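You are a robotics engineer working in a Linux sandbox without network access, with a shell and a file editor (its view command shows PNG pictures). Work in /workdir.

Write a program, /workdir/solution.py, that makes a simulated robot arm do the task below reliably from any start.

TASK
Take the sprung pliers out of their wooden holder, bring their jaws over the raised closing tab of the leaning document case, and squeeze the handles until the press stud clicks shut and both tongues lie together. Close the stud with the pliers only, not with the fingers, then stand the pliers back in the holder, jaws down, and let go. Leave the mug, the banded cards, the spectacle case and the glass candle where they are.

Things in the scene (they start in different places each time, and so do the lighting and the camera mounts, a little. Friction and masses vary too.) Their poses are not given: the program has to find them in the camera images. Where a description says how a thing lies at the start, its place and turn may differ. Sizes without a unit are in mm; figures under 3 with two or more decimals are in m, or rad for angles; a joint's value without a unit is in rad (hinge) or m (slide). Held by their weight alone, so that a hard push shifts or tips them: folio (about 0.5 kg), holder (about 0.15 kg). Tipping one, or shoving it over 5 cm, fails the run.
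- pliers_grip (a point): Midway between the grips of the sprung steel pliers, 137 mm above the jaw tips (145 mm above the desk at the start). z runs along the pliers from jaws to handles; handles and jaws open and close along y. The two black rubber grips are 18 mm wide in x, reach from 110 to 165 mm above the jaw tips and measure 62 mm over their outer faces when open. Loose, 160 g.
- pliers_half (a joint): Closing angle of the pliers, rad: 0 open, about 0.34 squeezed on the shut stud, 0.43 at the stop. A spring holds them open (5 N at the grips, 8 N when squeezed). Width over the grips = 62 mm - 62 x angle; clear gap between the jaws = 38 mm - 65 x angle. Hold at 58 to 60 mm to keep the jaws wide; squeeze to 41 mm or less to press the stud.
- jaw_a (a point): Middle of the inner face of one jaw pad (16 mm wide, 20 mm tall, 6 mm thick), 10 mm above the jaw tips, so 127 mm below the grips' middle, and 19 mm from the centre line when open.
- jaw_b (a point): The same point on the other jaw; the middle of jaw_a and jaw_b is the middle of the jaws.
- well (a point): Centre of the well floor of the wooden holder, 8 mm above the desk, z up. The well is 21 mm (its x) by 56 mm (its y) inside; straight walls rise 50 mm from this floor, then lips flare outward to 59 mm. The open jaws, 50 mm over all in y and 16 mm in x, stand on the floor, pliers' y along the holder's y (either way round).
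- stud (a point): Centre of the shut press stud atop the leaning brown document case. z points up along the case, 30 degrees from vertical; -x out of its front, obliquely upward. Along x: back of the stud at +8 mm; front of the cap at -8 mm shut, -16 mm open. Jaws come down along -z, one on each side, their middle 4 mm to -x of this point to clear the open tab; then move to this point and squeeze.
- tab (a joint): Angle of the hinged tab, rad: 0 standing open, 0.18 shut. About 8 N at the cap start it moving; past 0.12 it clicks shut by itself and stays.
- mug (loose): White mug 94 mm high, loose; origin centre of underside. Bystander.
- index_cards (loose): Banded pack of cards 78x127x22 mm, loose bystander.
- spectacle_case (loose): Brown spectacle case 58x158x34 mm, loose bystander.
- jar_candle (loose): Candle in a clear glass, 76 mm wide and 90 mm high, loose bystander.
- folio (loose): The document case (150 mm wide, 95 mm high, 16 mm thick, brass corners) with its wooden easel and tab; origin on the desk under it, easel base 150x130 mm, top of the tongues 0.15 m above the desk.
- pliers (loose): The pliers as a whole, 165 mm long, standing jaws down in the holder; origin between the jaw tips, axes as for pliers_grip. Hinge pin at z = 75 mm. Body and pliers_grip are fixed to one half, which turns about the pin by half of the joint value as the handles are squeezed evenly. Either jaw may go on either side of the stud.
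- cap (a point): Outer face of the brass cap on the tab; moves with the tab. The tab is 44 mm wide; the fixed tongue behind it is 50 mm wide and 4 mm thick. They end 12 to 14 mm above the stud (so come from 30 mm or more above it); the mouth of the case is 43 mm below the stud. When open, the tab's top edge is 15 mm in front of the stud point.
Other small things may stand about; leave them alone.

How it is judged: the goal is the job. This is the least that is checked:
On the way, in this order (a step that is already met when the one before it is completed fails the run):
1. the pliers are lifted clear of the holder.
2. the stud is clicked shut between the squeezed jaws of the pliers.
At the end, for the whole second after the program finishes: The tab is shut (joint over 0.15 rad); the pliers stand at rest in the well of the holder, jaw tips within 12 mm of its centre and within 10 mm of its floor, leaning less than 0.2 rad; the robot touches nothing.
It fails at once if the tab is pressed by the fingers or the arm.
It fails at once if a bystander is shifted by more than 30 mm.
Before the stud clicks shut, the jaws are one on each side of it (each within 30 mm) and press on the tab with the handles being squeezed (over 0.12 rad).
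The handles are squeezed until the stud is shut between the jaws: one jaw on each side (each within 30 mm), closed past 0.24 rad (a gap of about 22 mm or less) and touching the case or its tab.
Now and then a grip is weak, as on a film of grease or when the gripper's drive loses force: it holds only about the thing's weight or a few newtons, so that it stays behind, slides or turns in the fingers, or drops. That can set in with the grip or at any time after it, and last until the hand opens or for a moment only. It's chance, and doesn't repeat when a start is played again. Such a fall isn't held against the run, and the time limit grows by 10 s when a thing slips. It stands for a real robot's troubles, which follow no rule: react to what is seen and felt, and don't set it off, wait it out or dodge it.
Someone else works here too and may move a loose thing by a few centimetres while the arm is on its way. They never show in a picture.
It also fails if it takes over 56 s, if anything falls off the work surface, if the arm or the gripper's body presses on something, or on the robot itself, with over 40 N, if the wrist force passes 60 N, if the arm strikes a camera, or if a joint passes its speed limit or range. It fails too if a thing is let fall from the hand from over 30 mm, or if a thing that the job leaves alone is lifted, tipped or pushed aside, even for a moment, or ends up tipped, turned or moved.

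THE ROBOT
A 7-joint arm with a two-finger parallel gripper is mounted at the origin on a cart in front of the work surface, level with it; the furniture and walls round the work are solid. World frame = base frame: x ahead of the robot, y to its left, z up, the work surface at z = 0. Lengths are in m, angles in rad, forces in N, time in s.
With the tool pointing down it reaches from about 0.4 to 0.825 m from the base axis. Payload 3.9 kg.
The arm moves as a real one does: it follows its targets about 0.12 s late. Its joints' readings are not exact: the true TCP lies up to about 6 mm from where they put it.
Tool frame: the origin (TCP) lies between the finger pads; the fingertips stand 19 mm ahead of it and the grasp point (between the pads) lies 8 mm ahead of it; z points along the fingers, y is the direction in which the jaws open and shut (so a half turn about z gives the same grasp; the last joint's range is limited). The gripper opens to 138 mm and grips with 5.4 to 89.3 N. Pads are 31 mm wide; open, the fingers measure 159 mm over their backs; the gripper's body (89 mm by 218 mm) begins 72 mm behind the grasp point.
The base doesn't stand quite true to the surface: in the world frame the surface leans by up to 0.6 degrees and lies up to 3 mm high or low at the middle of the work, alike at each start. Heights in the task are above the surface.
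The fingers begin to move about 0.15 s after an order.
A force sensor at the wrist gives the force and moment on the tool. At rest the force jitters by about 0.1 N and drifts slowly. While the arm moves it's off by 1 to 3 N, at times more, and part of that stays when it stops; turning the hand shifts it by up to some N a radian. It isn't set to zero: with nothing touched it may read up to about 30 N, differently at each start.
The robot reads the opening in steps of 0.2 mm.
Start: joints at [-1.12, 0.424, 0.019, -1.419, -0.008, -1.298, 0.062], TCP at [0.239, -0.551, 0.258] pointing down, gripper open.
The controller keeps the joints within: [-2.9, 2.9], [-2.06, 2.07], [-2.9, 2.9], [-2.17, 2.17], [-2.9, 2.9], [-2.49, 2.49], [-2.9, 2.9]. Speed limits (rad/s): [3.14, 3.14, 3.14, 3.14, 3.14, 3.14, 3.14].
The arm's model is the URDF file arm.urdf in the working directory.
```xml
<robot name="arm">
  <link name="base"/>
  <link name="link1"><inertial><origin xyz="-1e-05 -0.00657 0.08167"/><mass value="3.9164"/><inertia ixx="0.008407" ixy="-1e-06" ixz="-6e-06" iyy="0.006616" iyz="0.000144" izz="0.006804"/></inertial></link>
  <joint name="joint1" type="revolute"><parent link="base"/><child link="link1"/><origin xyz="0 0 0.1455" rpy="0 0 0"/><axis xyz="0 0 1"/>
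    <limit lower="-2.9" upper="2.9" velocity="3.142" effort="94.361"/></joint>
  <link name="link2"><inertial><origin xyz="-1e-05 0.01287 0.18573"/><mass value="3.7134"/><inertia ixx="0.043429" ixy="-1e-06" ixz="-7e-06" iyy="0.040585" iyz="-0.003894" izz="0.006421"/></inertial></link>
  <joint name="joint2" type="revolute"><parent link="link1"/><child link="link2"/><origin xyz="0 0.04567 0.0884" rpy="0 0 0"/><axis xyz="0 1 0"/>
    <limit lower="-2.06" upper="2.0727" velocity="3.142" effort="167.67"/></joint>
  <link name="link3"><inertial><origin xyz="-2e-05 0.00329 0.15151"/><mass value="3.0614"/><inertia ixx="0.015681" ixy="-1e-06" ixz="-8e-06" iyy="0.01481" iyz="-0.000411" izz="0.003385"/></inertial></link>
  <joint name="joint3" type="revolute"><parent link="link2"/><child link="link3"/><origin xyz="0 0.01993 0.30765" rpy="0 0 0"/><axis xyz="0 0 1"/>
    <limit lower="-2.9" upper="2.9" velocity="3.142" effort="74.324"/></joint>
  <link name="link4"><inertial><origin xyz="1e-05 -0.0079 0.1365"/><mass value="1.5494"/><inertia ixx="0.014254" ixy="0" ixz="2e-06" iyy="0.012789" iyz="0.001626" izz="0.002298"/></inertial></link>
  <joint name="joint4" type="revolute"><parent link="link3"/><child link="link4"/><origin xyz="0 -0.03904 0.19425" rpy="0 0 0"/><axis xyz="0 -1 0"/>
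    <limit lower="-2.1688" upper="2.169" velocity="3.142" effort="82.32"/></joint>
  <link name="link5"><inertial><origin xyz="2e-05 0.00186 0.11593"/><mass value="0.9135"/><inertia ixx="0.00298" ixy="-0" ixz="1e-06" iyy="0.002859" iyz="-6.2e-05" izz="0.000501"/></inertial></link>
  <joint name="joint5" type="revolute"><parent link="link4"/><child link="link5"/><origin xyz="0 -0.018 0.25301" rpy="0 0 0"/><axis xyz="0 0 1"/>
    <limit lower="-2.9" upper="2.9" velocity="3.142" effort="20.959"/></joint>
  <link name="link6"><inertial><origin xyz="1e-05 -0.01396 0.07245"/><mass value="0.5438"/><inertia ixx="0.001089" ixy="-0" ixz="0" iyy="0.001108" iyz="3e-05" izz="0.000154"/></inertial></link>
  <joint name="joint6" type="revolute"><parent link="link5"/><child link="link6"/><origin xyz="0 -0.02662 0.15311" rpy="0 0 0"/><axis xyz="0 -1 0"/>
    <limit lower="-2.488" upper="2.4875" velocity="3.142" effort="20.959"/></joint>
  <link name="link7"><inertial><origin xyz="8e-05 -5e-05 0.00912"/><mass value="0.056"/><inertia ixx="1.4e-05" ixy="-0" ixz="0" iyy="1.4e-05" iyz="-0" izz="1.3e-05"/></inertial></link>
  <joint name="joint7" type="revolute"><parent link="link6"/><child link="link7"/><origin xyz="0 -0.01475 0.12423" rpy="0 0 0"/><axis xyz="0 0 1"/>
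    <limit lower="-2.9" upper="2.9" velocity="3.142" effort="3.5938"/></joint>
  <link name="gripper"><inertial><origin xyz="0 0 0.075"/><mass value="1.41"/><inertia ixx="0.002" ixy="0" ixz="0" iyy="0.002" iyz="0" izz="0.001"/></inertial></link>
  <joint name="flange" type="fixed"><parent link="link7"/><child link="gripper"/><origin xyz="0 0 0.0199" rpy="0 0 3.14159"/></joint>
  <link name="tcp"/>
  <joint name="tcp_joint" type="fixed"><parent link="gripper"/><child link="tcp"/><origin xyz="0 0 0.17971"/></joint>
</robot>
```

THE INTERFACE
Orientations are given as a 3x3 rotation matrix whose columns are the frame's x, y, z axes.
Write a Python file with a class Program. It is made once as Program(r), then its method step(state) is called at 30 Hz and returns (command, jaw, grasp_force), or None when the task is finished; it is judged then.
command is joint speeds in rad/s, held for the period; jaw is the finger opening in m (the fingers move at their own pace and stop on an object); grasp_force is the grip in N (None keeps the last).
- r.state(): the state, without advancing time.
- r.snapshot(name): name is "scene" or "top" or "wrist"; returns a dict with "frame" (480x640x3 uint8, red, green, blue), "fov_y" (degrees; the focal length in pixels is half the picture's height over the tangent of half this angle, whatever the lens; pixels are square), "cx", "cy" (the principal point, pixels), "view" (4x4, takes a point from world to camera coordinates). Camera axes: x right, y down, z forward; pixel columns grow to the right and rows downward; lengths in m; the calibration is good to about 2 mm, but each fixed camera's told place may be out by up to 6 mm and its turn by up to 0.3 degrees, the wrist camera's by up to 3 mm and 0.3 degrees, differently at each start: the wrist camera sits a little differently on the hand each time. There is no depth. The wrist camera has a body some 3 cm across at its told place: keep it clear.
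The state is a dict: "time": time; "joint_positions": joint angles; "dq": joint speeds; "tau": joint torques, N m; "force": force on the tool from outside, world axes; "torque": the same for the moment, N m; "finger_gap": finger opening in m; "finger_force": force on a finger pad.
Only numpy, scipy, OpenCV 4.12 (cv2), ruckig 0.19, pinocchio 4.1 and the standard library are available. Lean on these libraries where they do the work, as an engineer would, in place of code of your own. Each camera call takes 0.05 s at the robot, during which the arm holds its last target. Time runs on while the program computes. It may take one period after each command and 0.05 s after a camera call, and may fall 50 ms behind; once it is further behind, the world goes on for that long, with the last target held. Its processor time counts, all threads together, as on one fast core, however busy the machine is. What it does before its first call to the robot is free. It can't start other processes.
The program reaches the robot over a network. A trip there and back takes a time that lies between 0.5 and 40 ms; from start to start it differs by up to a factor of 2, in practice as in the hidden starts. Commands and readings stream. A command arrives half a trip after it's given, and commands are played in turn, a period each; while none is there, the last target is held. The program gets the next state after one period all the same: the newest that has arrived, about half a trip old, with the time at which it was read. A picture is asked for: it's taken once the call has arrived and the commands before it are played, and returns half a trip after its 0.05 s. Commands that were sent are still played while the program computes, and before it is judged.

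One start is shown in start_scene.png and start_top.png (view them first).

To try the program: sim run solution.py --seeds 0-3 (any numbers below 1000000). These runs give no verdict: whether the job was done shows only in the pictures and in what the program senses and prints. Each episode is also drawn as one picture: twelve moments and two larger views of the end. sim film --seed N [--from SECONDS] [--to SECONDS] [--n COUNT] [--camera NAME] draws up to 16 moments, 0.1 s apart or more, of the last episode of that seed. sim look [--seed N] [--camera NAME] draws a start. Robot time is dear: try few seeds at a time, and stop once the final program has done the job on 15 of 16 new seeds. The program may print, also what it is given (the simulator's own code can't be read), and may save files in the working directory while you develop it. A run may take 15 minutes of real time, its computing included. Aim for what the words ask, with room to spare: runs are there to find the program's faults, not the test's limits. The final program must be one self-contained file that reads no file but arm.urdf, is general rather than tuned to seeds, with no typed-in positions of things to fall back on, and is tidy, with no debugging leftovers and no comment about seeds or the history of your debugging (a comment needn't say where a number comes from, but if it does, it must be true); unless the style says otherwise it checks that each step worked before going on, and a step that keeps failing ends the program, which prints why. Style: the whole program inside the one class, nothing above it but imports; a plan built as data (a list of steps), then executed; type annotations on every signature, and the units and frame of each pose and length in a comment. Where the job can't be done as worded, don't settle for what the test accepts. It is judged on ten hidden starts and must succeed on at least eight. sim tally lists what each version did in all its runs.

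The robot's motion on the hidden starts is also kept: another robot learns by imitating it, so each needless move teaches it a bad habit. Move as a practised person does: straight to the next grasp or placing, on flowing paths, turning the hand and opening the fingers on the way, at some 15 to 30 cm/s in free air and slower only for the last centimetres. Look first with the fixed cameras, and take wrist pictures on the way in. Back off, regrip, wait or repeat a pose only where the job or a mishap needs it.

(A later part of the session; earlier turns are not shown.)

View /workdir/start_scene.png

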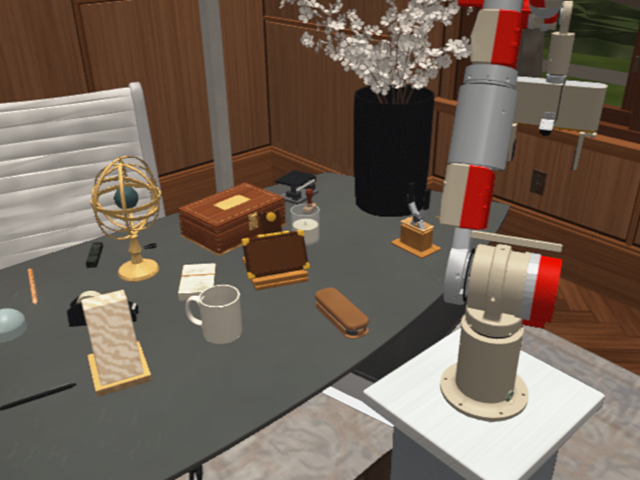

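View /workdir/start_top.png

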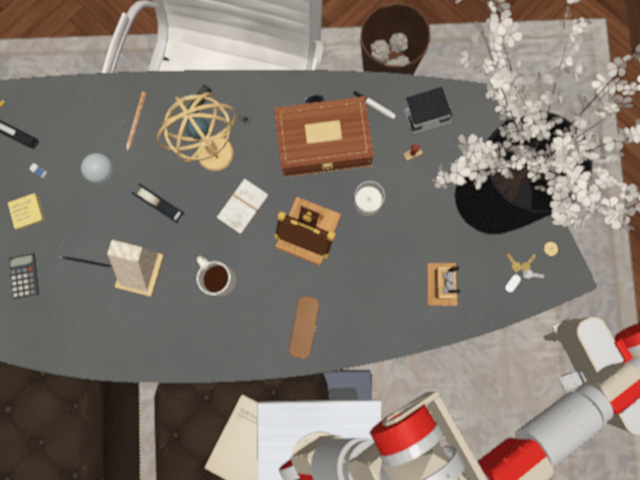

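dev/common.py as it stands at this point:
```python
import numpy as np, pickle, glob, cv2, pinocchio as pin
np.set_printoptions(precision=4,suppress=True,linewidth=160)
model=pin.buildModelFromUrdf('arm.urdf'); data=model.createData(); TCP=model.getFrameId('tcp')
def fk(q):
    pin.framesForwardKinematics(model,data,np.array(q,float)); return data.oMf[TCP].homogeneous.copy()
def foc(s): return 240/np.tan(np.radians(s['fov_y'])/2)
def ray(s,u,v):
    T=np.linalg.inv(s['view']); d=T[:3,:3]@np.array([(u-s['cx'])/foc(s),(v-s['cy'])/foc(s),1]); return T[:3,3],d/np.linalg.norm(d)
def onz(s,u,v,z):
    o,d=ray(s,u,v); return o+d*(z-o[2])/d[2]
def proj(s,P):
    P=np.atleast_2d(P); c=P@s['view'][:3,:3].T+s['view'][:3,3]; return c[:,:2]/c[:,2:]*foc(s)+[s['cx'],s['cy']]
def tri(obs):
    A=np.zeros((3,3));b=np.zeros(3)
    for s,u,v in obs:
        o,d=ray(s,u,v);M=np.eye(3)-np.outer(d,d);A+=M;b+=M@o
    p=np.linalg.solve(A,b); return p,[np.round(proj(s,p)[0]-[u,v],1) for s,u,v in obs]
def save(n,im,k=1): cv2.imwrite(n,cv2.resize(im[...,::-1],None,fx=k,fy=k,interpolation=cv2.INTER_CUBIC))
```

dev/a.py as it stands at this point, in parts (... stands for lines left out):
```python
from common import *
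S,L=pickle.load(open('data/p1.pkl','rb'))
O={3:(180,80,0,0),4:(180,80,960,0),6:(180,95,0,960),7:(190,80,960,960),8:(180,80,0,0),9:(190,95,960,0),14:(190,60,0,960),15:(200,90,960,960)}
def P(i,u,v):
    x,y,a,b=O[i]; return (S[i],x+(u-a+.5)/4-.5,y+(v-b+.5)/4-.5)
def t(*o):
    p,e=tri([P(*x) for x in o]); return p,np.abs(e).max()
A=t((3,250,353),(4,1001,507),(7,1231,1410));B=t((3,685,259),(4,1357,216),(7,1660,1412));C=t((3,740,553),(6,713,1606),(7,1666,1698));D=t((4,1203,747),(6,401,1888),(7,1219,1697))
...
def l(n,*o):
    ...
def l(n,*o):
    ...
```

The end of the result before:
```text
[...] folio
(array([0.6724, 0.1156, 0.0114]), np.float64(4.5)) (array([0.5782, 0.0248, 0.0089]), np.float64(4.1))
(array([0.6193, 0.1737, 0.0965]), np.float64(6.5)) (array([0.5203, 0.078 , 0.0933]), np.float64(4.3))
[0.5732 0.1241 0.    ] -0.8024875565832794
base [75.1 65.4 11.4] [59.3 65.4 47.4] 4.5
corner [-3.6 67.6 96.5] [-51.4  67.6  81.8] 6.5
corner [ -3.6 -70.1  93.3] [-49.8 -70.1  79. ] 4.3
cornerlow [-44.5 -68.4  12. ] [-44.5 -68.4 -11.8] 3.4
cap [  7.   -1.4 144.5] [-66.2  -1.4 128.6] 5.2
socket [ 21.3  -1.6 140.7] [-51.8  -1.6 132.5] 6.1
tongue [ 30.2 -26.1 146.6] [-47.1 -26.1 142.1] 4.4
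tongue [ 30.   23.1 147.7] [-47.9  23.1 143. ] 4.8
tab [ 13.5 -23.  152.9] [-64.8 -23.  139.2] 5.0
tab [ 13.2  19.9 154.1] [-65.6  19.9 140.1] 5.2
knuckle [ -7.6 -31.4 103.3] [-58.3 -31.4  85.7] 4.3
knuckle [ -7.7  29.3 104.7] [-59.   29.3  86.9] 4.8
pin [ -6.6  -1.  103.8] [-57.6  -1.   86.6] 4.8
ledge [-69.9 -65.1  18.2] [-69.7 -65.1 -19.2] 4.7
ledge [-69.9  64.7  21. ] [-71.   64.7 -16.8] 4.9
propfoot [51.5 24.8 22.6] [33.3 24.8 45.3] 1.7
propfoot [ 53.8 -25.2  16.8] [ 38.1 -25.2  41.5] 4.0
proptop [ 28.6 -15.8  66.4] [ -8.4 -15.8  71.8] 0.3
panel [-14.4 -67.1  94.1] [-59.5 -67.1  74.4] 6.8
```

```bash
cd /workdir; cat > dev/vis.py <<'E'
from common import *
from scipy.spatial.transform import Rotation as Rot
COL=dict(desk=(120,120,112),wood=(210,150,85),side=(150,98,55),pale=(245,205,135),leather=(92,56,36),brass=(225,182,85),rubber=(62,56,52),steel=(185,178,175),pin=(120,122,125),hand=(150,142,120))
MAT=list(COL); C=np.array(list(COL.values()),float)
MIX=np.array([[.23,.23,.23],[.707,0,-.707],[.41,-.82,.41]],np.float32)
def pose(p=(0,0,0),r=(0,0,0)):
    T=np.eye(4);T[:3,:3]=pin.exp3(np.array(r,float));T[:3,3]=p;return T
def build(rows):
    # rows: (mat, frame, centre mm, size mm, radius)
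    return dict(m=np.array([MAT.index(r[0]) for r in rows]),T=np.array([r[1]@pose(np.array(r[2])/1e3) for r in rows]),h=np.array([r[3] for r in rows])/2e3,r=np.array([r[4] for r in rows])/1e3)
E=[(a,sb,sc) for a in range(3) for sb in(-1,1) for sc in(-1,1)]
EA=np.array([np.eye(3)[a] for a,_,_ in E]);EB=np.array([np.eye(3)[(a+1)%3]*b for a,b,_ in E]);EC=np.array([np.eye(3)[(a+2)%3]*c for a,_,c in E])
def cast(M,Tc,d):
    R=Tc[:,:3,:3];o=-np.einsum('bji,bj->bi',R,Tc[:,:3,3]);h=M['h']-.25*M['r'][:,None]
    inv=1/(R.transpose(0,2,1)@d.T+1e-12)
    mid=-o[:,:,None]*inv;half=h[:,:,None]*np.abs(inv)
    a=(mid-half).max(1);b=(mid+half).min(1);a=np.where(a<b,a,np.inf)
    return np.where(np.isfinite(a.min(0)),a.argmin(0),-1),a.min(0)
def outline(M,T,f,step=4):
    Tc=T@M['T'];R=Tc[:,:3,:3];o=-np.einsum('bji,bj->bi',R,Tc[:,:3,3]);h=np.maximum(M['h']-M['r'][:,None],1e-5)
    fb=o@EB.T>h@np.abs(EB).T;fc=o@EC.T>h@np.abs(EC).T
    b,e=np.nonzero(fb!=fc)
    A=np.einsum('nij,nj->ni',R[b],EA[e]*h[b]);P=np.einsum('nij,nj->ni',R[b],(EB+EC)[e]*h[b])+Tc[b,:3,3]
    N=np.cross(P,A);L=2*np.linalg.norm(N,axis=1)/(P**2).sum(1)*f
    N/=np.linalg.norm(N,axis=1)[:,None];N*=np.sign((N*(P-Tc[b,:3,3])).sum(1))[:,None]
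    n=np.round(L/step).astype(int);i=np.repeat(np.arange(len(n)),n);u=(np.arange(len(i))-(np.cumsum(n)-n)[i]+.5)/n[i]*2-1
    P=P[i]+A[i]*u[:,None]+N[i]*M['r'][b[i]][:,None];N=N[i];b=b[i];e=e[i]
    d=P/P[:,2:];k=len(P)
    hit,dep=cast(M,Tc,np.r_[d-N*1.5/f,d+N*1.5/f]);mat=np.r_[M['m'],0][hit]
    ok=(mat[:k]==M['m'][b])&(mat[k:]!=mat[:k])&(dep[k:]>P[:,2]-.003)&(dep[:k]>P[:,2]-.02)
    n2=N[:,:2]/np.linalg.norm(N[:,:2],axis=1)[:,None]
    return P[ok],n2[ok],mat[:k][ok],mat[k:][ok],b[ok],e[ok],u[ok]
def pr(s,P):
    x=P[:,:2]/P[:,2:]; x=x*(1+s.get('k1',0)*(x**2).sum(1))[:,None]
    return x*foc(s)*s.get('fs',1)+[s['cx']+s.get('dc',0),s['cy']+s.get('dc',0)]
def edges(s,uv,n,mi,mo,rng):
    if 'F' not in s: s['F']=cv2.transform(s['frame'].astype(np.float32),MIX)
    t=np.arange(-rng-1.5,rng+1.6,.5);X=(uv[:,None]+n[:,None]*t[None,:,None]).astype(np.float32)
    pf=cv2.remap(s['F'],X,None,cv2.INTER_LINEAR,borderMode=cv2.BORDER_REPLICATE)
    d=(C[mi]-C[mo])@MIX.T;d/=np.linalg.norm(d,axis=1)[:,None]
    g=np.einsum('ntc,nc->nt',pf[:,:-4]-pf[:,4:],d);t=t[2:-2]
    pk=(g[:,1:-1]>=g[:,:-2])&(g[:,1:-1]>g[:,2:])
    k=(np.minimum(g[:,1:-1],40)*pk*(1-.6*(t[1:-1]/rng)**2)).argmax(1)+1;i=np.arange(len(k))
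    a,b,c=g[i,k-1],g[i,k],g[i,k+1]
    off=t[k]+.5*np.clip((a-c)/(2*(a-2*b+c)-1e-6),-1,1)
    return off,(b>7)&pk[i,k-1]
def inview(s,uv):
    return (uv[:,0]>3)&(uv[:,0]<636)&(uv[:,1]>3)&(uv[:,1]<(338 if s['name']=='wrist' else 476))
def fit(s,M,T,rngs=(12,8,5,3,2,2)):
    f=foc(s)
    for rng in rngs:
        P,n,mi,mo,*_=outline(M,T,f);uv=pr(s,P);off,ok=edges(s,uv,n,mi,mo,rng);ok&=inview(s,uv)
        g=np.c_[n,-(n*P[:,:2]).sum(1)/P[:,2]]*f/P[:,2:];J=np.c_[g,np.cross(P-T[:3,3],g)][ok];r=off[ok];x=np.zeros(6)
        for it in range(4):
            w=1/(1+((r-J@x)/(rng/4 if it else rng))**2);x=np.linalg.solve((J.T*w)@J+np.diag([1e4]*3+[1e3]*3)*rng,(J.T*w)@r)
        T=T.copy();T[:3,3]+=x[:3];T[:3,:3]=pin.exp3(x[3:])@T[:3,:3]
    return T,(np.abs(r-J@x)<1).sum()/inview(s,uv).sum()
def draw(s,M,T,k=4,size=240):
    P,n,mi,mo,*_=outline(M,T,foc(s),2);uv=pr(s,P);c=np.clip((uv.min(0)+uv.max(0))/2-size/2,0,[640-size,480-size]).astype(int)
    im=cv2.resize(s['frame'][c[1]:c[1]+size,c[0]:c[0]+size],None,fx=k,fy=k,interpolation=cv2.INTER_CUBIC)
    for p in (uv-c+.5)*k-.5: cv2.circle(im,tuple(np.round(p).astype(int).tolist()),1,(0,255,255),-1)
    return im
def grid(ims,n):
    ims=ims+[ims[0]*0]*(-len(ims)%n);return np.vstack([np.hstack(ims[i:i+n]) for i in range(0,len(ims),n)])
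def ba(views,Ts,mk,p,free,rounds=(4,3,2,2,2),cam=()):
    p=dict(p)
    for rng in rounds:
        M=mk(p);Ms=[mk({**p,k:p[k]+.05}) for k in free];rows=[];rs=[]
        for v,(s,T) in enumerate(zip(views,Ts)):
            f=foc(s);P,n,mi,mo,b,e,u=outline(M,T,f,3);uv=pr(s,P);off,ok=edges(s,uv,n,mi,mo,rng);ok&=inview(s,uv)
            g=np.c_[n,-(n*P[:,:2]).sum(1)/P[:,2]]*f/P[:,2:]
            def pts(M):
                Tc=(T@M['T'])[b];h=M['h'][b]-M['r'][b][:,None]
                return np.einsum('nij,nj->ni',Tc[:,:3,:3],(EA[e]*u[:,None]+EB[e]+EC[e])*h)+Tc[:,:3,3]+g/np.linalg.norm(g,axis=1)[:,None]*M['r'][b][:,None]
            P0=pts(M);J=np.zeros((len(P),len(free)+len(cam)+6*len(views)))
            for j,m in enumerate(Ms): J[:,j]=((pts(m)-P0)*g).sum(1)/.05
            for j,k in enumerate(cam):
                base={'k1':0,'fs':1}[k];J[:,len(free)+j]=((pr({**s,k:s.get(k,base)+1e-4},P)-uv)*n).sum(1)/1e-4
            o=len(free)+len(cam)+6*v;J[:,o:o+6]=np.c_[g,np.cross(P-T[:3,3],g)];rows.append(J[ok]);rs.append(off[ok])
        J=np.vstack(rows);r=np.concatenate(rs);x=np.zeros(J.shape[1]);D=np.diag([2.]*len(free)+[1]*len(cam)+[10]*6*len(views))
        for it in range(5):
            w=1/(1+((r-J@x)/(rng/4 if it else rng))**2);x=np.linalg.solve((J.T*w)@J+D,(J.T*w)@r)
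        for j,k in enumerate(free):p[k]+=x[j]
        for j,k in enumerate(cam):
            for s in views: s[k]=s.get(k,{'k1':0,'fs':1}[k])+x[len(free)+j]
        for v,T in enumerate(Ts):
            y=x[len(free)+len(cam)+6*v:][:6];T[:3,3]+=y[:3];T[:3,:3]=pin.exp3(y[3:])@T[:3,:3]
    print('mad',np.median(np.abs(r-J@x)),len(r),{k:views[0][k] for k in cam});print({k:round(float(p[k]),1) for k in p})
    return p
I=np.eye(4)
FP=dict(bx=150,by=130,bz=10,br=2.5,lx=-69,lz=15,lw=9,lh=10,sx=21.5,sz=138.3,tilt=30,cx=0,cw=150,ct=16,ch=95,cz=-90.5,cr=6,kx=0,ky=68.5,kz=-49.5,kz2=-131.5,kw=15,kt=17.5,kr=3,px=-8.5,pw=134,ph=79,tx=3,tt=13,ax=-3,az=-44,at=12,nx=-8,ny=30,nz=-44,nl=16,nd=6.5)
def folio(p):
    g=lambda *k:[p[x] for x in k];S=pose((p['sx']/1e3,0,p['sz']/1e3),(0,np.radians(p['tilt']),0));A=S@pose((p['ax']/1e3,0,p['az']/1e3),(0,-.18,0))
    rows=[('wood',I,(0,0,p['bz']/2),g('bx','by','bz'),p['br']),('wood',I,(p['lx'],0,p['lz']),g('lw','by','lh'),2.5),
     ('leather',S,(p['cx'],0,p['cz']),g('ct','cw','ch'),p['cr']),('leather',S,(p['px'],0,p['cz']),(2,p['pw'],p['ph']),.5),
     ('leather',S,(p['tx'],0,(p['tt']-45)/2),(4,50,p['tt']+45),1.5),('leather',A,(0,0,(p['at']-p['az'])/2),(4,44,p['at']-p['az']),1.5)]
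    for sg in(-1,1):
        rows+=[('brass',S,(p['kx'],sg*p['ky'],p[z]),g('kt','kw','kw'),p['kr']) for z in('kz','kz2')]
        rows+=[('brass',S,(p['nx'],sg*p['ny'],p['nz']),g('nd','nl','nd'),2)]
    return build(rows)
HP=dict(bx=75,by=110,bz=8,br=1,wx=39,wy=74,wz=58,lx=39,ly=74,lz=67.5,lh=4,gy=26.5,gt=9,gr=2.5,g0=110,g1=165,gx=18,px=0,py=0,rx=0,ry=0,rz=0,s0y=6,s0z=87,s1y=26,s1z=112,sw=14,st=6,a0y=8,a0z=64,a1y=22,a1z=48,aw=14,at=6,jw=14,jy=22,jt=6,pd=18,pw=18,ang=0)
def bar(m,F,a,b,w,t,r):
    d=np.array(b)-a;c=(np.array(a)+b)/2e3
    return (m,F@pose((0,*c),(np.arctan2(-d[0],d[1]),0,0)),(0,0,0),(w,t,np.linalg.norm(d)),r)
def prows(p,F):
    rows=[('pin',F,(0,0,75),(p['pw'],p['pd'],p['pd']),4)]
    for k in(0,np.pi):
        H=F@pose(r=(0,0,k))@pose((0,0,.075),(p['ang']/200,0,0))@pose((0,0,-.075))
        rows+=[('rubber',H,(0,p['gy'],(p['g0']+p['g1'])/2),(p['gx'],p['gt'],p['g1']-p['g0']),p['gr']),
          bar('steel',H,(p['s0y'],p['s0z']),(p['s1y'],p['s1z']),p['sw'],p['st'],1),
          bar('steel',H,(-p['a0y'],p['a0z']),(-p['a1y'],p['a1z']),p['aw'],p['at'],1),
          bar('steel',H,(-p['jy'],p['a1z']),(-p['jy'],18),p['jw'],p['jt'],1),
          ('steel',H,(0,-22,10),(16,6,20),.5)]
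    return rows
def holder(p,pl=True):
    g=lambda *k:[p[x] for x in k]
    rows=[('wood',I,(0,0,p['bz']/2),g('bx','by','bz'),p['br']),('side',I,(0,0,(8+p['wz'])/2),(p['wx'],p['wy'],p['wz']-8),1),
      ('pale',I,(0,0,p['lz']-p['lh']/2),g('lx','ly','lh'),1)]
    if pl: rows+=prows(p,pose((p['px']/1e3,p['py']/1e3,.008),np.array(g('rx','ry','rz'))/100))
    return build(rows)
E
cat > dev/a.py <<'E'
from vis import *
S,L=pickle.load(open('data/p1.pkl','rb'))
for name,mk,p,W,idx,free in (('f',folio,FP,pose((.5732,.1241,0),(0,0,-.8025)),range(8,16),[k for k in FP if k not in('bx','by','tx','tilt','cz','ch')]),
   ('h',holder,HP,pose((.5318,-.2774,-.008),(0,0,2.143)),range(3,8),'bx by br wx wy wz lx ly lz lh gy gt gr px py rx ry rz s0y s1y sw st'.split())):
    V=[S[i] for i in idx];Ts=[]
    for s in V:
        T,q=fit(s,mk(p),s['view']@W);Ts.append(T);print(q,end=' ')
    p=ba(V,Ts,mk,p,free);p=ba(V,Ts,mk,p,free,cam=('k1',))
    for s,T in zip(V,Ts):
        X=np.linalg.inv(s['view'])@T;Y=fk(s['state']['joint_positions'])@np.linalg.inv(fk(S[2]['state']['joint_positions']))@np.linalg.inv(S[2]['view'])@T
        print(X[:3,3]*1e3,np.degrees(Rot.from_matrix(X[:3,:3]).as_euler('xyz')),Y[:3,3]*1e3)
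    save(f'data/m{name}.png',grid([draw(s,mk(p),T,3,220) for s,T in zip(V,Ts)],3))
E
python3 dev/a.py
```

View /workdir/data/mf.png

View /workdir/data/mh.png

```text
0.6978851963746223 0.8674242424242424 0.7381974248927039 0.8557692307692307 0.7147058823529412 0.8996138996138996 0.6416184971098265 0.6945244956772334 mad 0.1452036610383532 3050 {}
{'bx': 150.0, 'by': 130.0, 'bz': 10.8, 'br': 2.2, 'lx': -68.3, 'lz': 17.1, 'lw': 9.2, 'lh': 11.1, 'sx': 22.1, 'sz': 136.5, 'tilt': 30.0, 'cx': 1.0, 'cw': 150.0, 'ct': 14.4, 'ch': 95.0, 'cz': -90.5, 'cr': 4.0, 'kx': 0.7, 'ky': 67.4, 'kz': -50.3, 'kz2': -129.9, 'kw': 17.3, 'kt': 17.0, 'kr': 3.9, 'px': -8.2, 'pw': 133.6, 'ph': 73.7, 'tx': 3.0, 'tt': 14.4, 'ax': -4.4, 'az': -44.3, 'at': 12.0, 'nx': -8.4, 'ny': 30.2, 'nz': -42.1, 'nl': 16.3, 'nd': 6.0}
mad 0.13720339798872144 3030 {'k1': np.float64(0.0027959765453884873)}
{'bx': 150.0, 'by': 130.0, 'bz': 11.0, 'br': 2.3, 'lx': -68.2, 'lz': 18.2, 'lw': 9.0, 'lh': 11.6, 'sx': 21.7, 'sz': 136.5, 'tilt': 30.0, 'cx': 1.4, 'cw': 150.3, 'ct': 15.0, 'ch': 95.0, 'cz': -90.5, 'cr': 4.8, 'kx': 1.0, 'ky': 67.3, 'kz': -50.3, 'kz2': -129.6, 'kw': 17.7, 'kt': 17.1, 'kr': 4.3, 'px': -7.8, 'pw': 133.7, 'ph': 73.6, 'tx': 3.0, 'tt': 14.6, 'ax': -4.5, 'az': -44.3, 'at': 12.3, 'nx': -8.1, 'ny': 30.3, 'nz': -42.1, 'nl': 16.4, 'nd': 6.1}
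[570.9375 127.3242   3.181 ] [  0.7742  -0.0691 -45.9887] [570.732  126.8246   1.899 ]
[568.843  128.1434  -0.1146] [  0.3467   0.4208 -46.0123] [569.506  125.8377  -1.2067]
[571.7027 126.306    2.8572] [  0.9439  -0.3211 -46.1474] [571.1052 129.6394   2.2125]
[574.0646 122.1738  -0.1296] [  0.8847  -0.4675 -46.1258] [574.0598 122.5737  -1.4355]
[573.7256 122.6202   3.1827] [  0.7443  -0.125  -45.964 ] [574.3443 121.7341   2.105 ]
[571.9755 124.1755   2.1859] [  0.3755   0.1802 -45.9654] [572.9386 123.2626   0.8055]
[573.6069 120.2668   4.1183] [  0.5624  -0.5458 -46.2102] [575.0256 119.5897   3.2407]
[572.6571 122.7343   0.7343] [  0.5838   0.2266 -45.9084] [572.7609 121.6529  -0.0368]
0.6212121212121212 0.6 0.7107438016528925 0.6067415730337079 0.4977973568281938 mad 0.20112216416061926 1412 {}
{'bx': 73.2, 'by': 107.3, 'bz': 8.0, 'br': 3.9, 'wx': 40.4, 'wy': 74.3, 'wz': 58.2, 'lx': 40.5, 'ly': 74.3, 'lz': 69.2, 'lh': 2.1, 'gy': 25.4, 'gt': 9.7, 'gr': 4.7, 'g0': 110.0, 'g1': 165.0, 'gx': 18.0, 'px': 0.0, 'py': 0.6, 'rx': 0.4, 'ry': 0.1, 'rz': -0.1, 's0y': 8.6, 's0z': 87.0, 's1y': 25.7, 's1z': 112.0, 'sw': 13.4, 'st': 7.9, 'a0y': 8.0, 'a0z': 64.0, 'a1y': 22.0, 'a1z': 48.0, 'aw': 14.0, 'at': 6.0, 'jw': 14.0, 'jy': 22.0, 'jt': 6.0, 'pd': 18.0, 'pw': 18.0, 'ang': 0.0}
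mad 0.1955773242390253 1400 {'k1': np.float64(0.007025775230481176)}
{'bx': 72.9, 'by': 107.0, 'bz': 8.0, 'br': 4.2, 'wx': 40.3, 'wy': 74.0, 'wz': 58.2, 'lx': 40.4, 'ly': 74.0, 'lz': 69.0, 'lh': 1.7, 'gy': 25.4, 'gt': 9.4, 'gr': 4.7, 'g0': 110.0, 'g1': 165.0, 'gx': 18.0, 'px': -0.1, 'py': 0.4, 'rx': 0.3, 'ry': 0.2, 'rz': -0.1, 's0y': 9.0, 's0z': 87.0, 's1y': 25.4, 's1z': 112.0, 'sw': 12.8, 'st': 8.7, 'a0y': 8.0, 'a0z': 64.0, 'a1y': 22.0, 'a1z': 48.0, 'aw': 14.0, 'at': 6.0, 'jw': 14.0, 'jy': 22.0, 'jt': 6.0, 'pd': 18.0, 'pw': 18.0, 'ang': 0.0}
[ 532.0615 -278.9054   11.6457] [ -0.678    0.1825 122.6821] [ 532.3163 -278.544    10.2889]
[ 536.7311 -279.2184    6.1616] [ -0.2245  -0.7811 122.6082] [ 536.0376 -278.6986    5.2015]
[ 534.8643 -275.4379    6.3401] [  0.1585  -0.481  122.7081] [ 534.2332 -275.2323    5.388 ]
[ 534.0802 -273.7082    2.9525] [  0.3105   0.2325 122.5136] [ 533.7288 -274.5415    1.5366]
[ 529.2929 -273.615    10.3517] [ -0.5705   0.7978 122.8208] [ 526.3948 -275.6197    8.5831]
```

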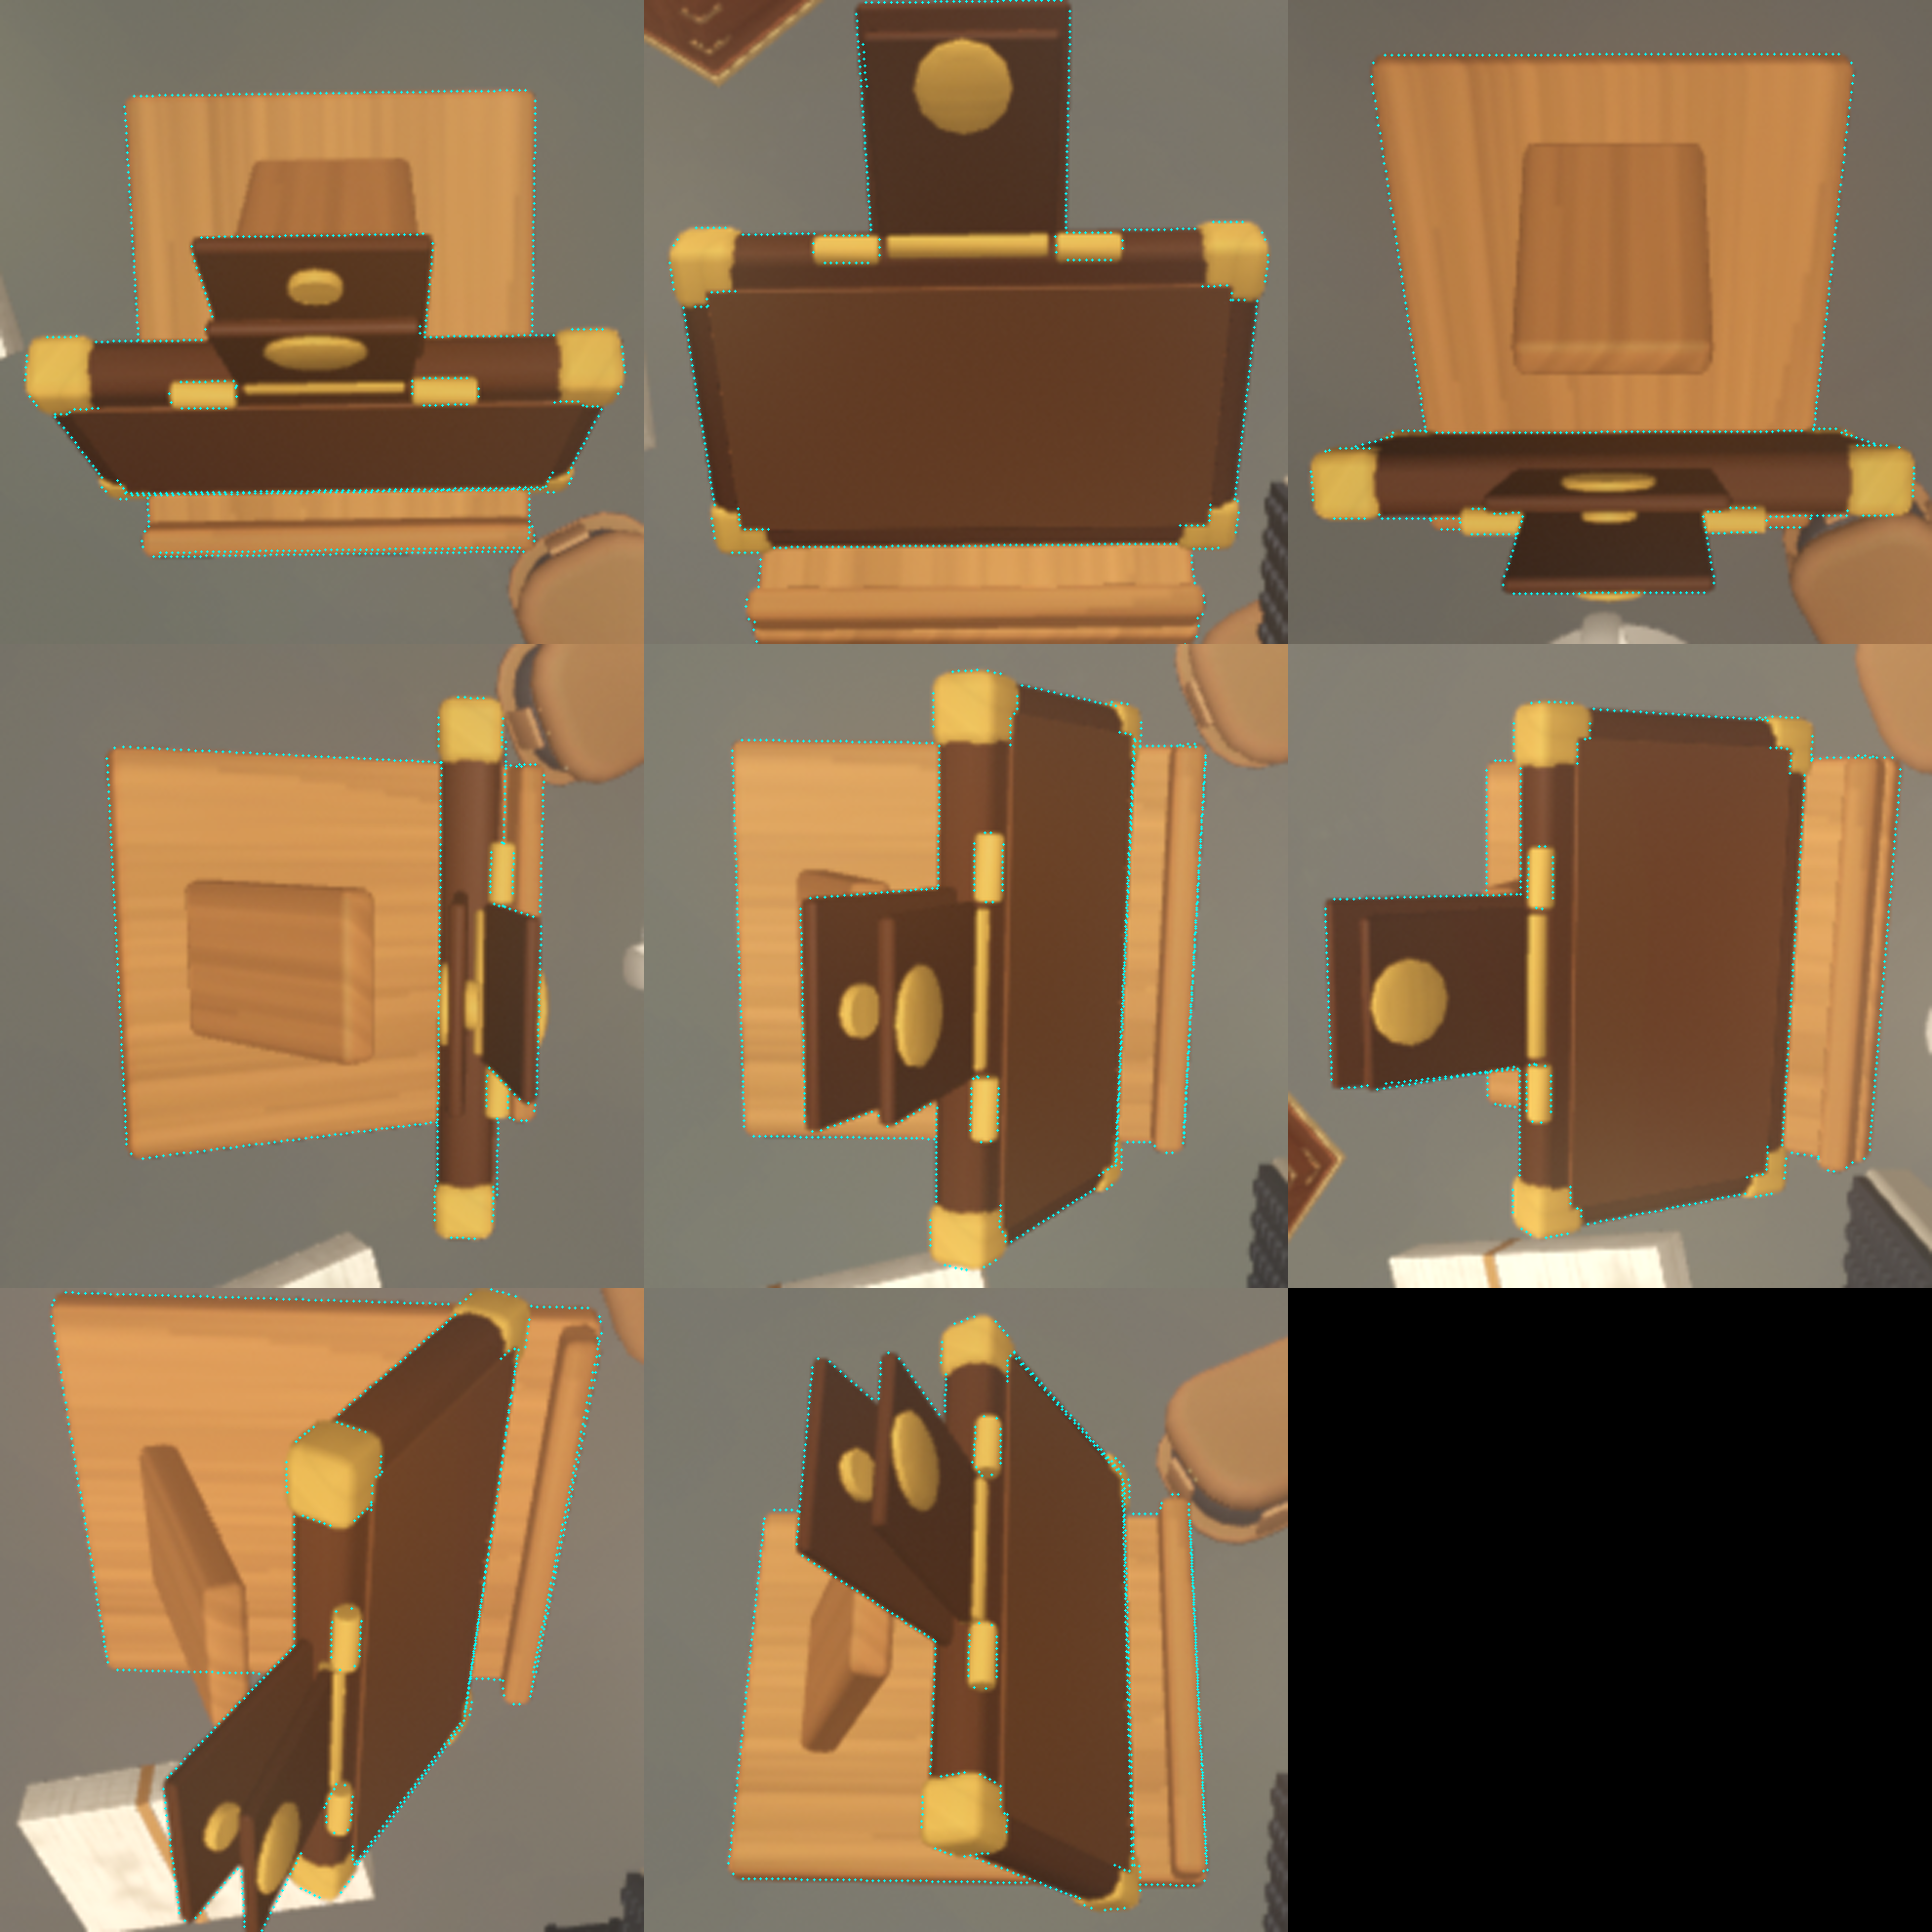

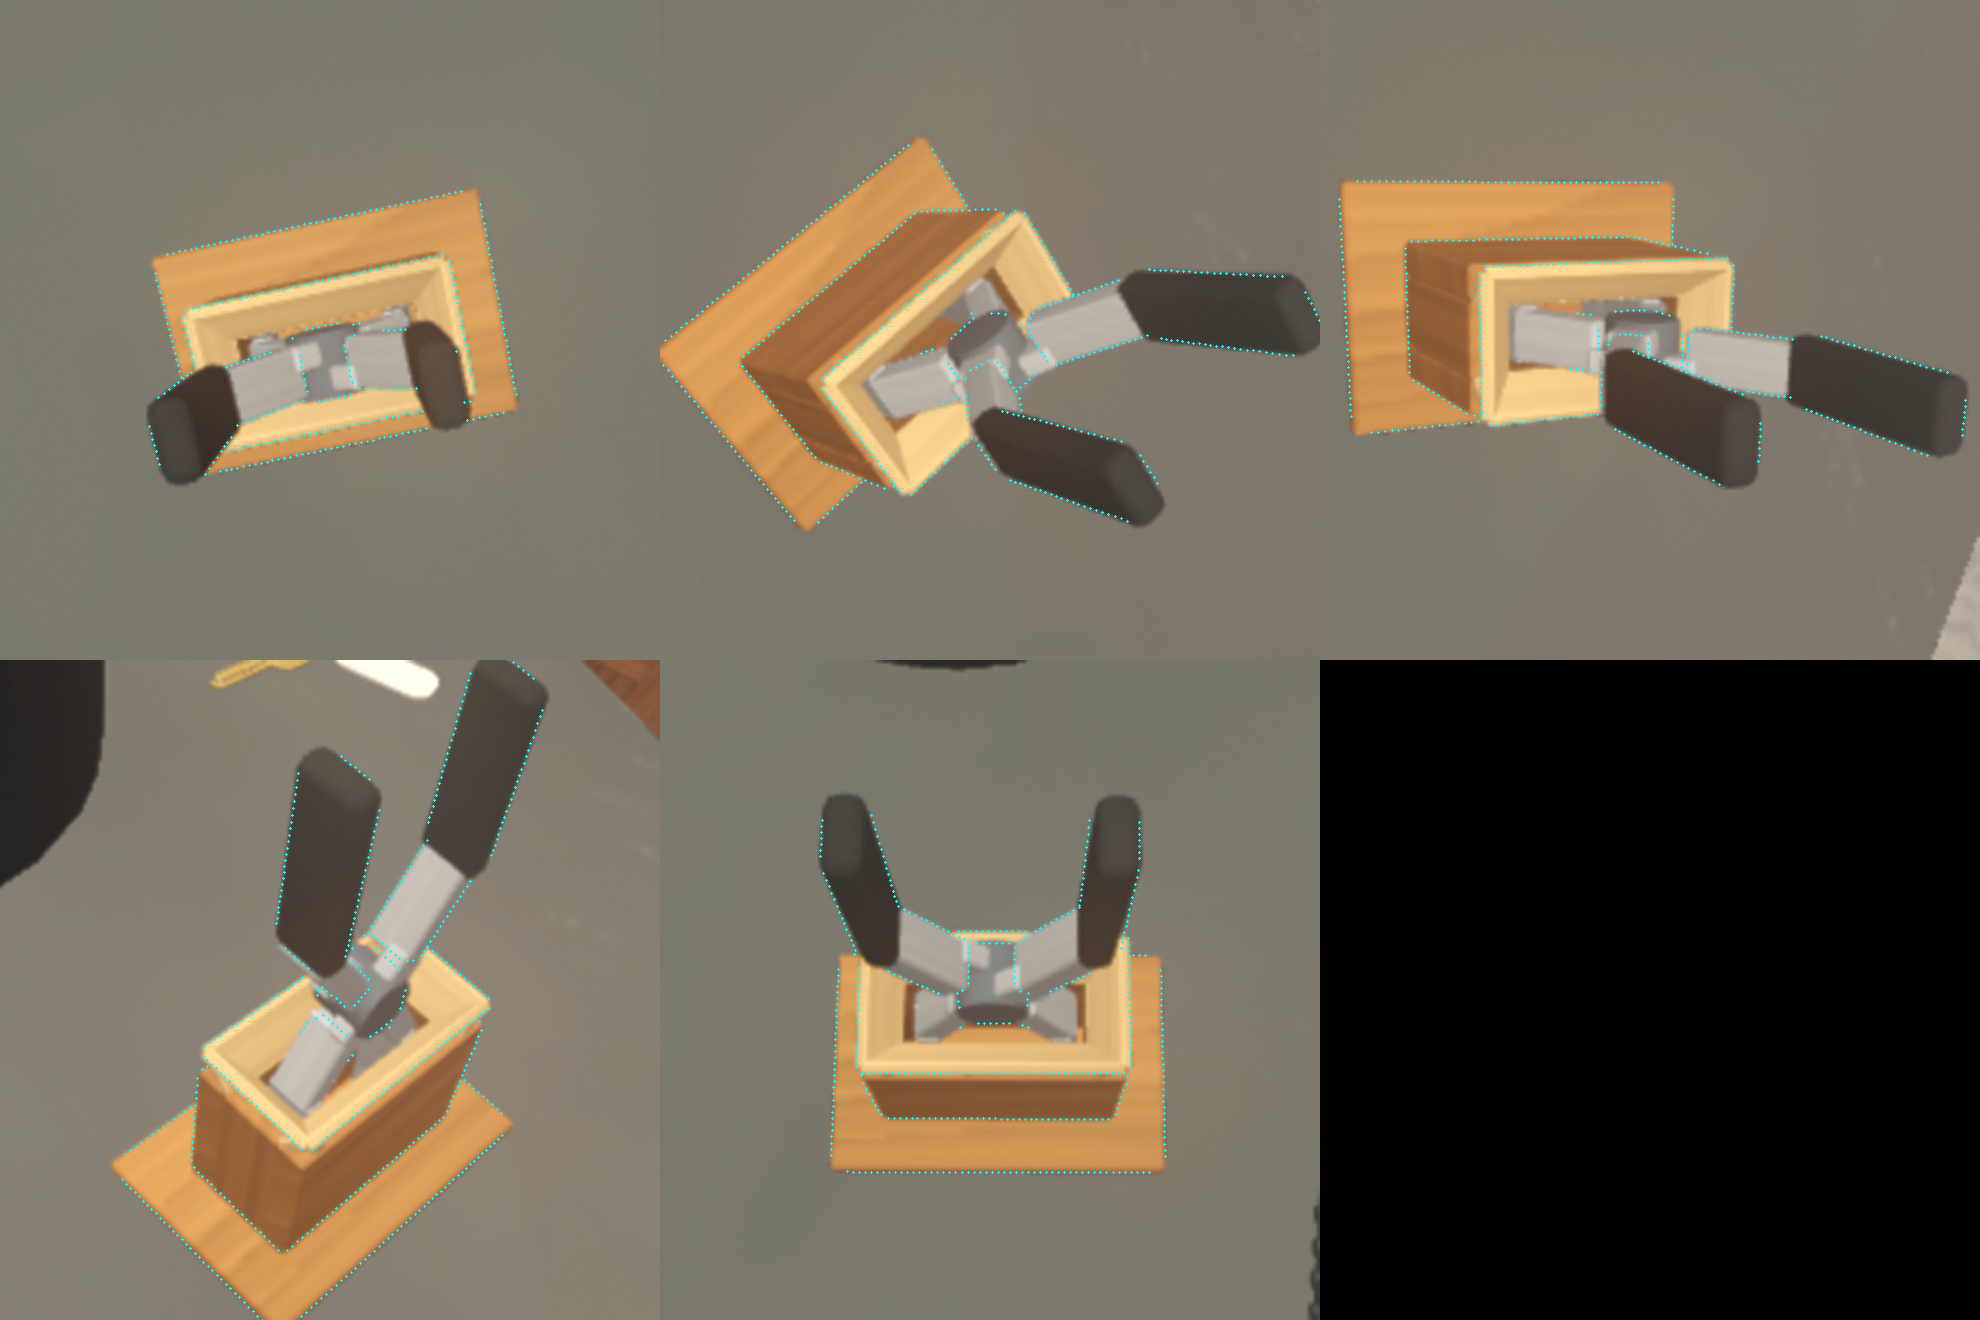

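```bash
cd /workdir; cat >> dev/common.py <<'E'
def plot(fn,t,panels,W=1800,H=260):
    out=[];cols=[(255,0,0),(0,150,0),(0,0,255),(200,150,0),(200,0,200),(0,170,170),(0,0,0)]
    for name,Y in panels:
        Y=np.array(Y,float).reshape(len(t),-1);im=np.full((H,W,3),255,np.uint8);lo,hi=Y.min(),Y.max()+1e-9;x=(np.array(t)-t[0])/(t[-1]-t[0])*(W-70)+60
        for s in range(int(np.ceil(t[0])),int(t[-1])+1):
            xx=int((s-t[0])/(t[-1]-t[0])*(W-70)+60);cv2.line(im,(xx,0),(xx,H),(220,220,220));cv2.putText(im,str(s),(xx,H-2),0,.4,(0,0,0))
        for v in np.linspace(lo,hi,5):
            y=int(H-15-(v-lo)/(hi-lo)*(H-30));cv2.line(im,(60,y),(W,y),(230,230,230));cv2.putText(im,f'{v:.2f}',(0,y+4),0,.45,(0,0,0))
        for j in range(Y.shape[1]): cv2.polylines(im,[np.c_[x,H-15-(Y[:,j]-lo)/(hi-lo)*(H-30)].astype(np.int32)],False,cols[j],1,cv2.LINE_AA)
        cv2.putText(im,name,(70,14),0,.55,(0,0,0));out.append(im)
    save(fn,np.vstack(out))
E
cat > dev/a.py <<'E'
from common import *
S,L=pickle.load(open('data/p1.pkl','rb'))
t=np.array([l[0]['time'] for l in L]);q=np.array([l[0]['joint_positions'] for l in L]);c=np.array([l[1] for l in L])
c=c+np.array([-1.12,0.424,0.019,-1.419,-0.008,-1.298,0.062])-S[0]['before']['joint_positions']
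for d in (.1,.12,.14,.16,.18,.2):
    cd=np.array([np.interp(t-d,t,c[:,j]) for j in range(7)]).T;print(d,np.std(q-cd,axis=0))
cd=np.array([np.interp(t-.1,t,c[:,j]) for j in range(7)]).T
g=lambda k:np.array([l[0][k] for l in L])
plot('data/m.png',t,[('err',np.clip(1e3*(q-cd),-20,20)),('tcp err',np.clip([1e3*(fk(a)-fk(b))[:3,3] for a,b in zip(q,cd)],-8,8)),('dq',g('dq')),('F',g('force')),('M',g('torque')),('gap',np.c_[g('finger_gap'),[l[2] for l in L]]*1e3)])
print(q[:12]-c[:12])
E
python3 dev/a.py
```

View /workdir/data/m.png

```text
0.1 [0.0236 0.0176 0.0174 0.0251 0.0219 0.0234 0.0286]
0.12 [0.0138 0.011  0.0118 0.0155 0.0135 0.014  0.0153]
0.14 [0.0057 0.0055 0.0084 0.0074 0.0074 0.0071 0.006 ]
0.16 [0.0091 0.0062 0.0094 0.0082 0.0095 0.01   0.0149]
0.18 [0.0184 0.0121 0.0138 0.0166 0.017  0.0186 0.028 ]
0.2 [0.0283 0.0188 0.0196 0.0262 0.0256 0.0282 0.0417]
[[ 0.0033  0.01    0.0073 -0.0079  0.0028  0.0025  0.0019]
 [ 0.0016  0.0115  0.0073 -0.006   0.0027  0.0034 -0.0002]
 [-0.0014  0.015   0.0075 -0.0036  0.0028  0.003  -0.0036]
 [-0.0055  0.0186  0.0074 -0.0002  0.0029  0.0018 -0.0082]
 [-0.0106  0.0221  0.0073  0.0057  0.0024 -0.     -0.0136]
 [-0.0168  0.0261  0.0073  0.0112  0.0025  0.0011 -0.0185]
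 [-0.0238  0.0303  0.0073  0.0171  0.0024 -0.0002 -0.0235]
 [-0.0316  0.0331  0.007   0.0218  0.0024 -0.0017 -0.0285]
 [-0.0389  0.035   0.0051  0.0256  0.002  -0.0026 -0.0334]
 [-0.0425  0.0367 -0.0009  0.0289  0.0002 -0.0033 -0.038 ]
 [-0.0462  0.0376 -0.0055  0.0314  0.0003 -0.0043 -0.0426]
 [-0.0492  0.0384 -0.0095  0.0336  0.0003 -0.0043 -0.0471]]
```

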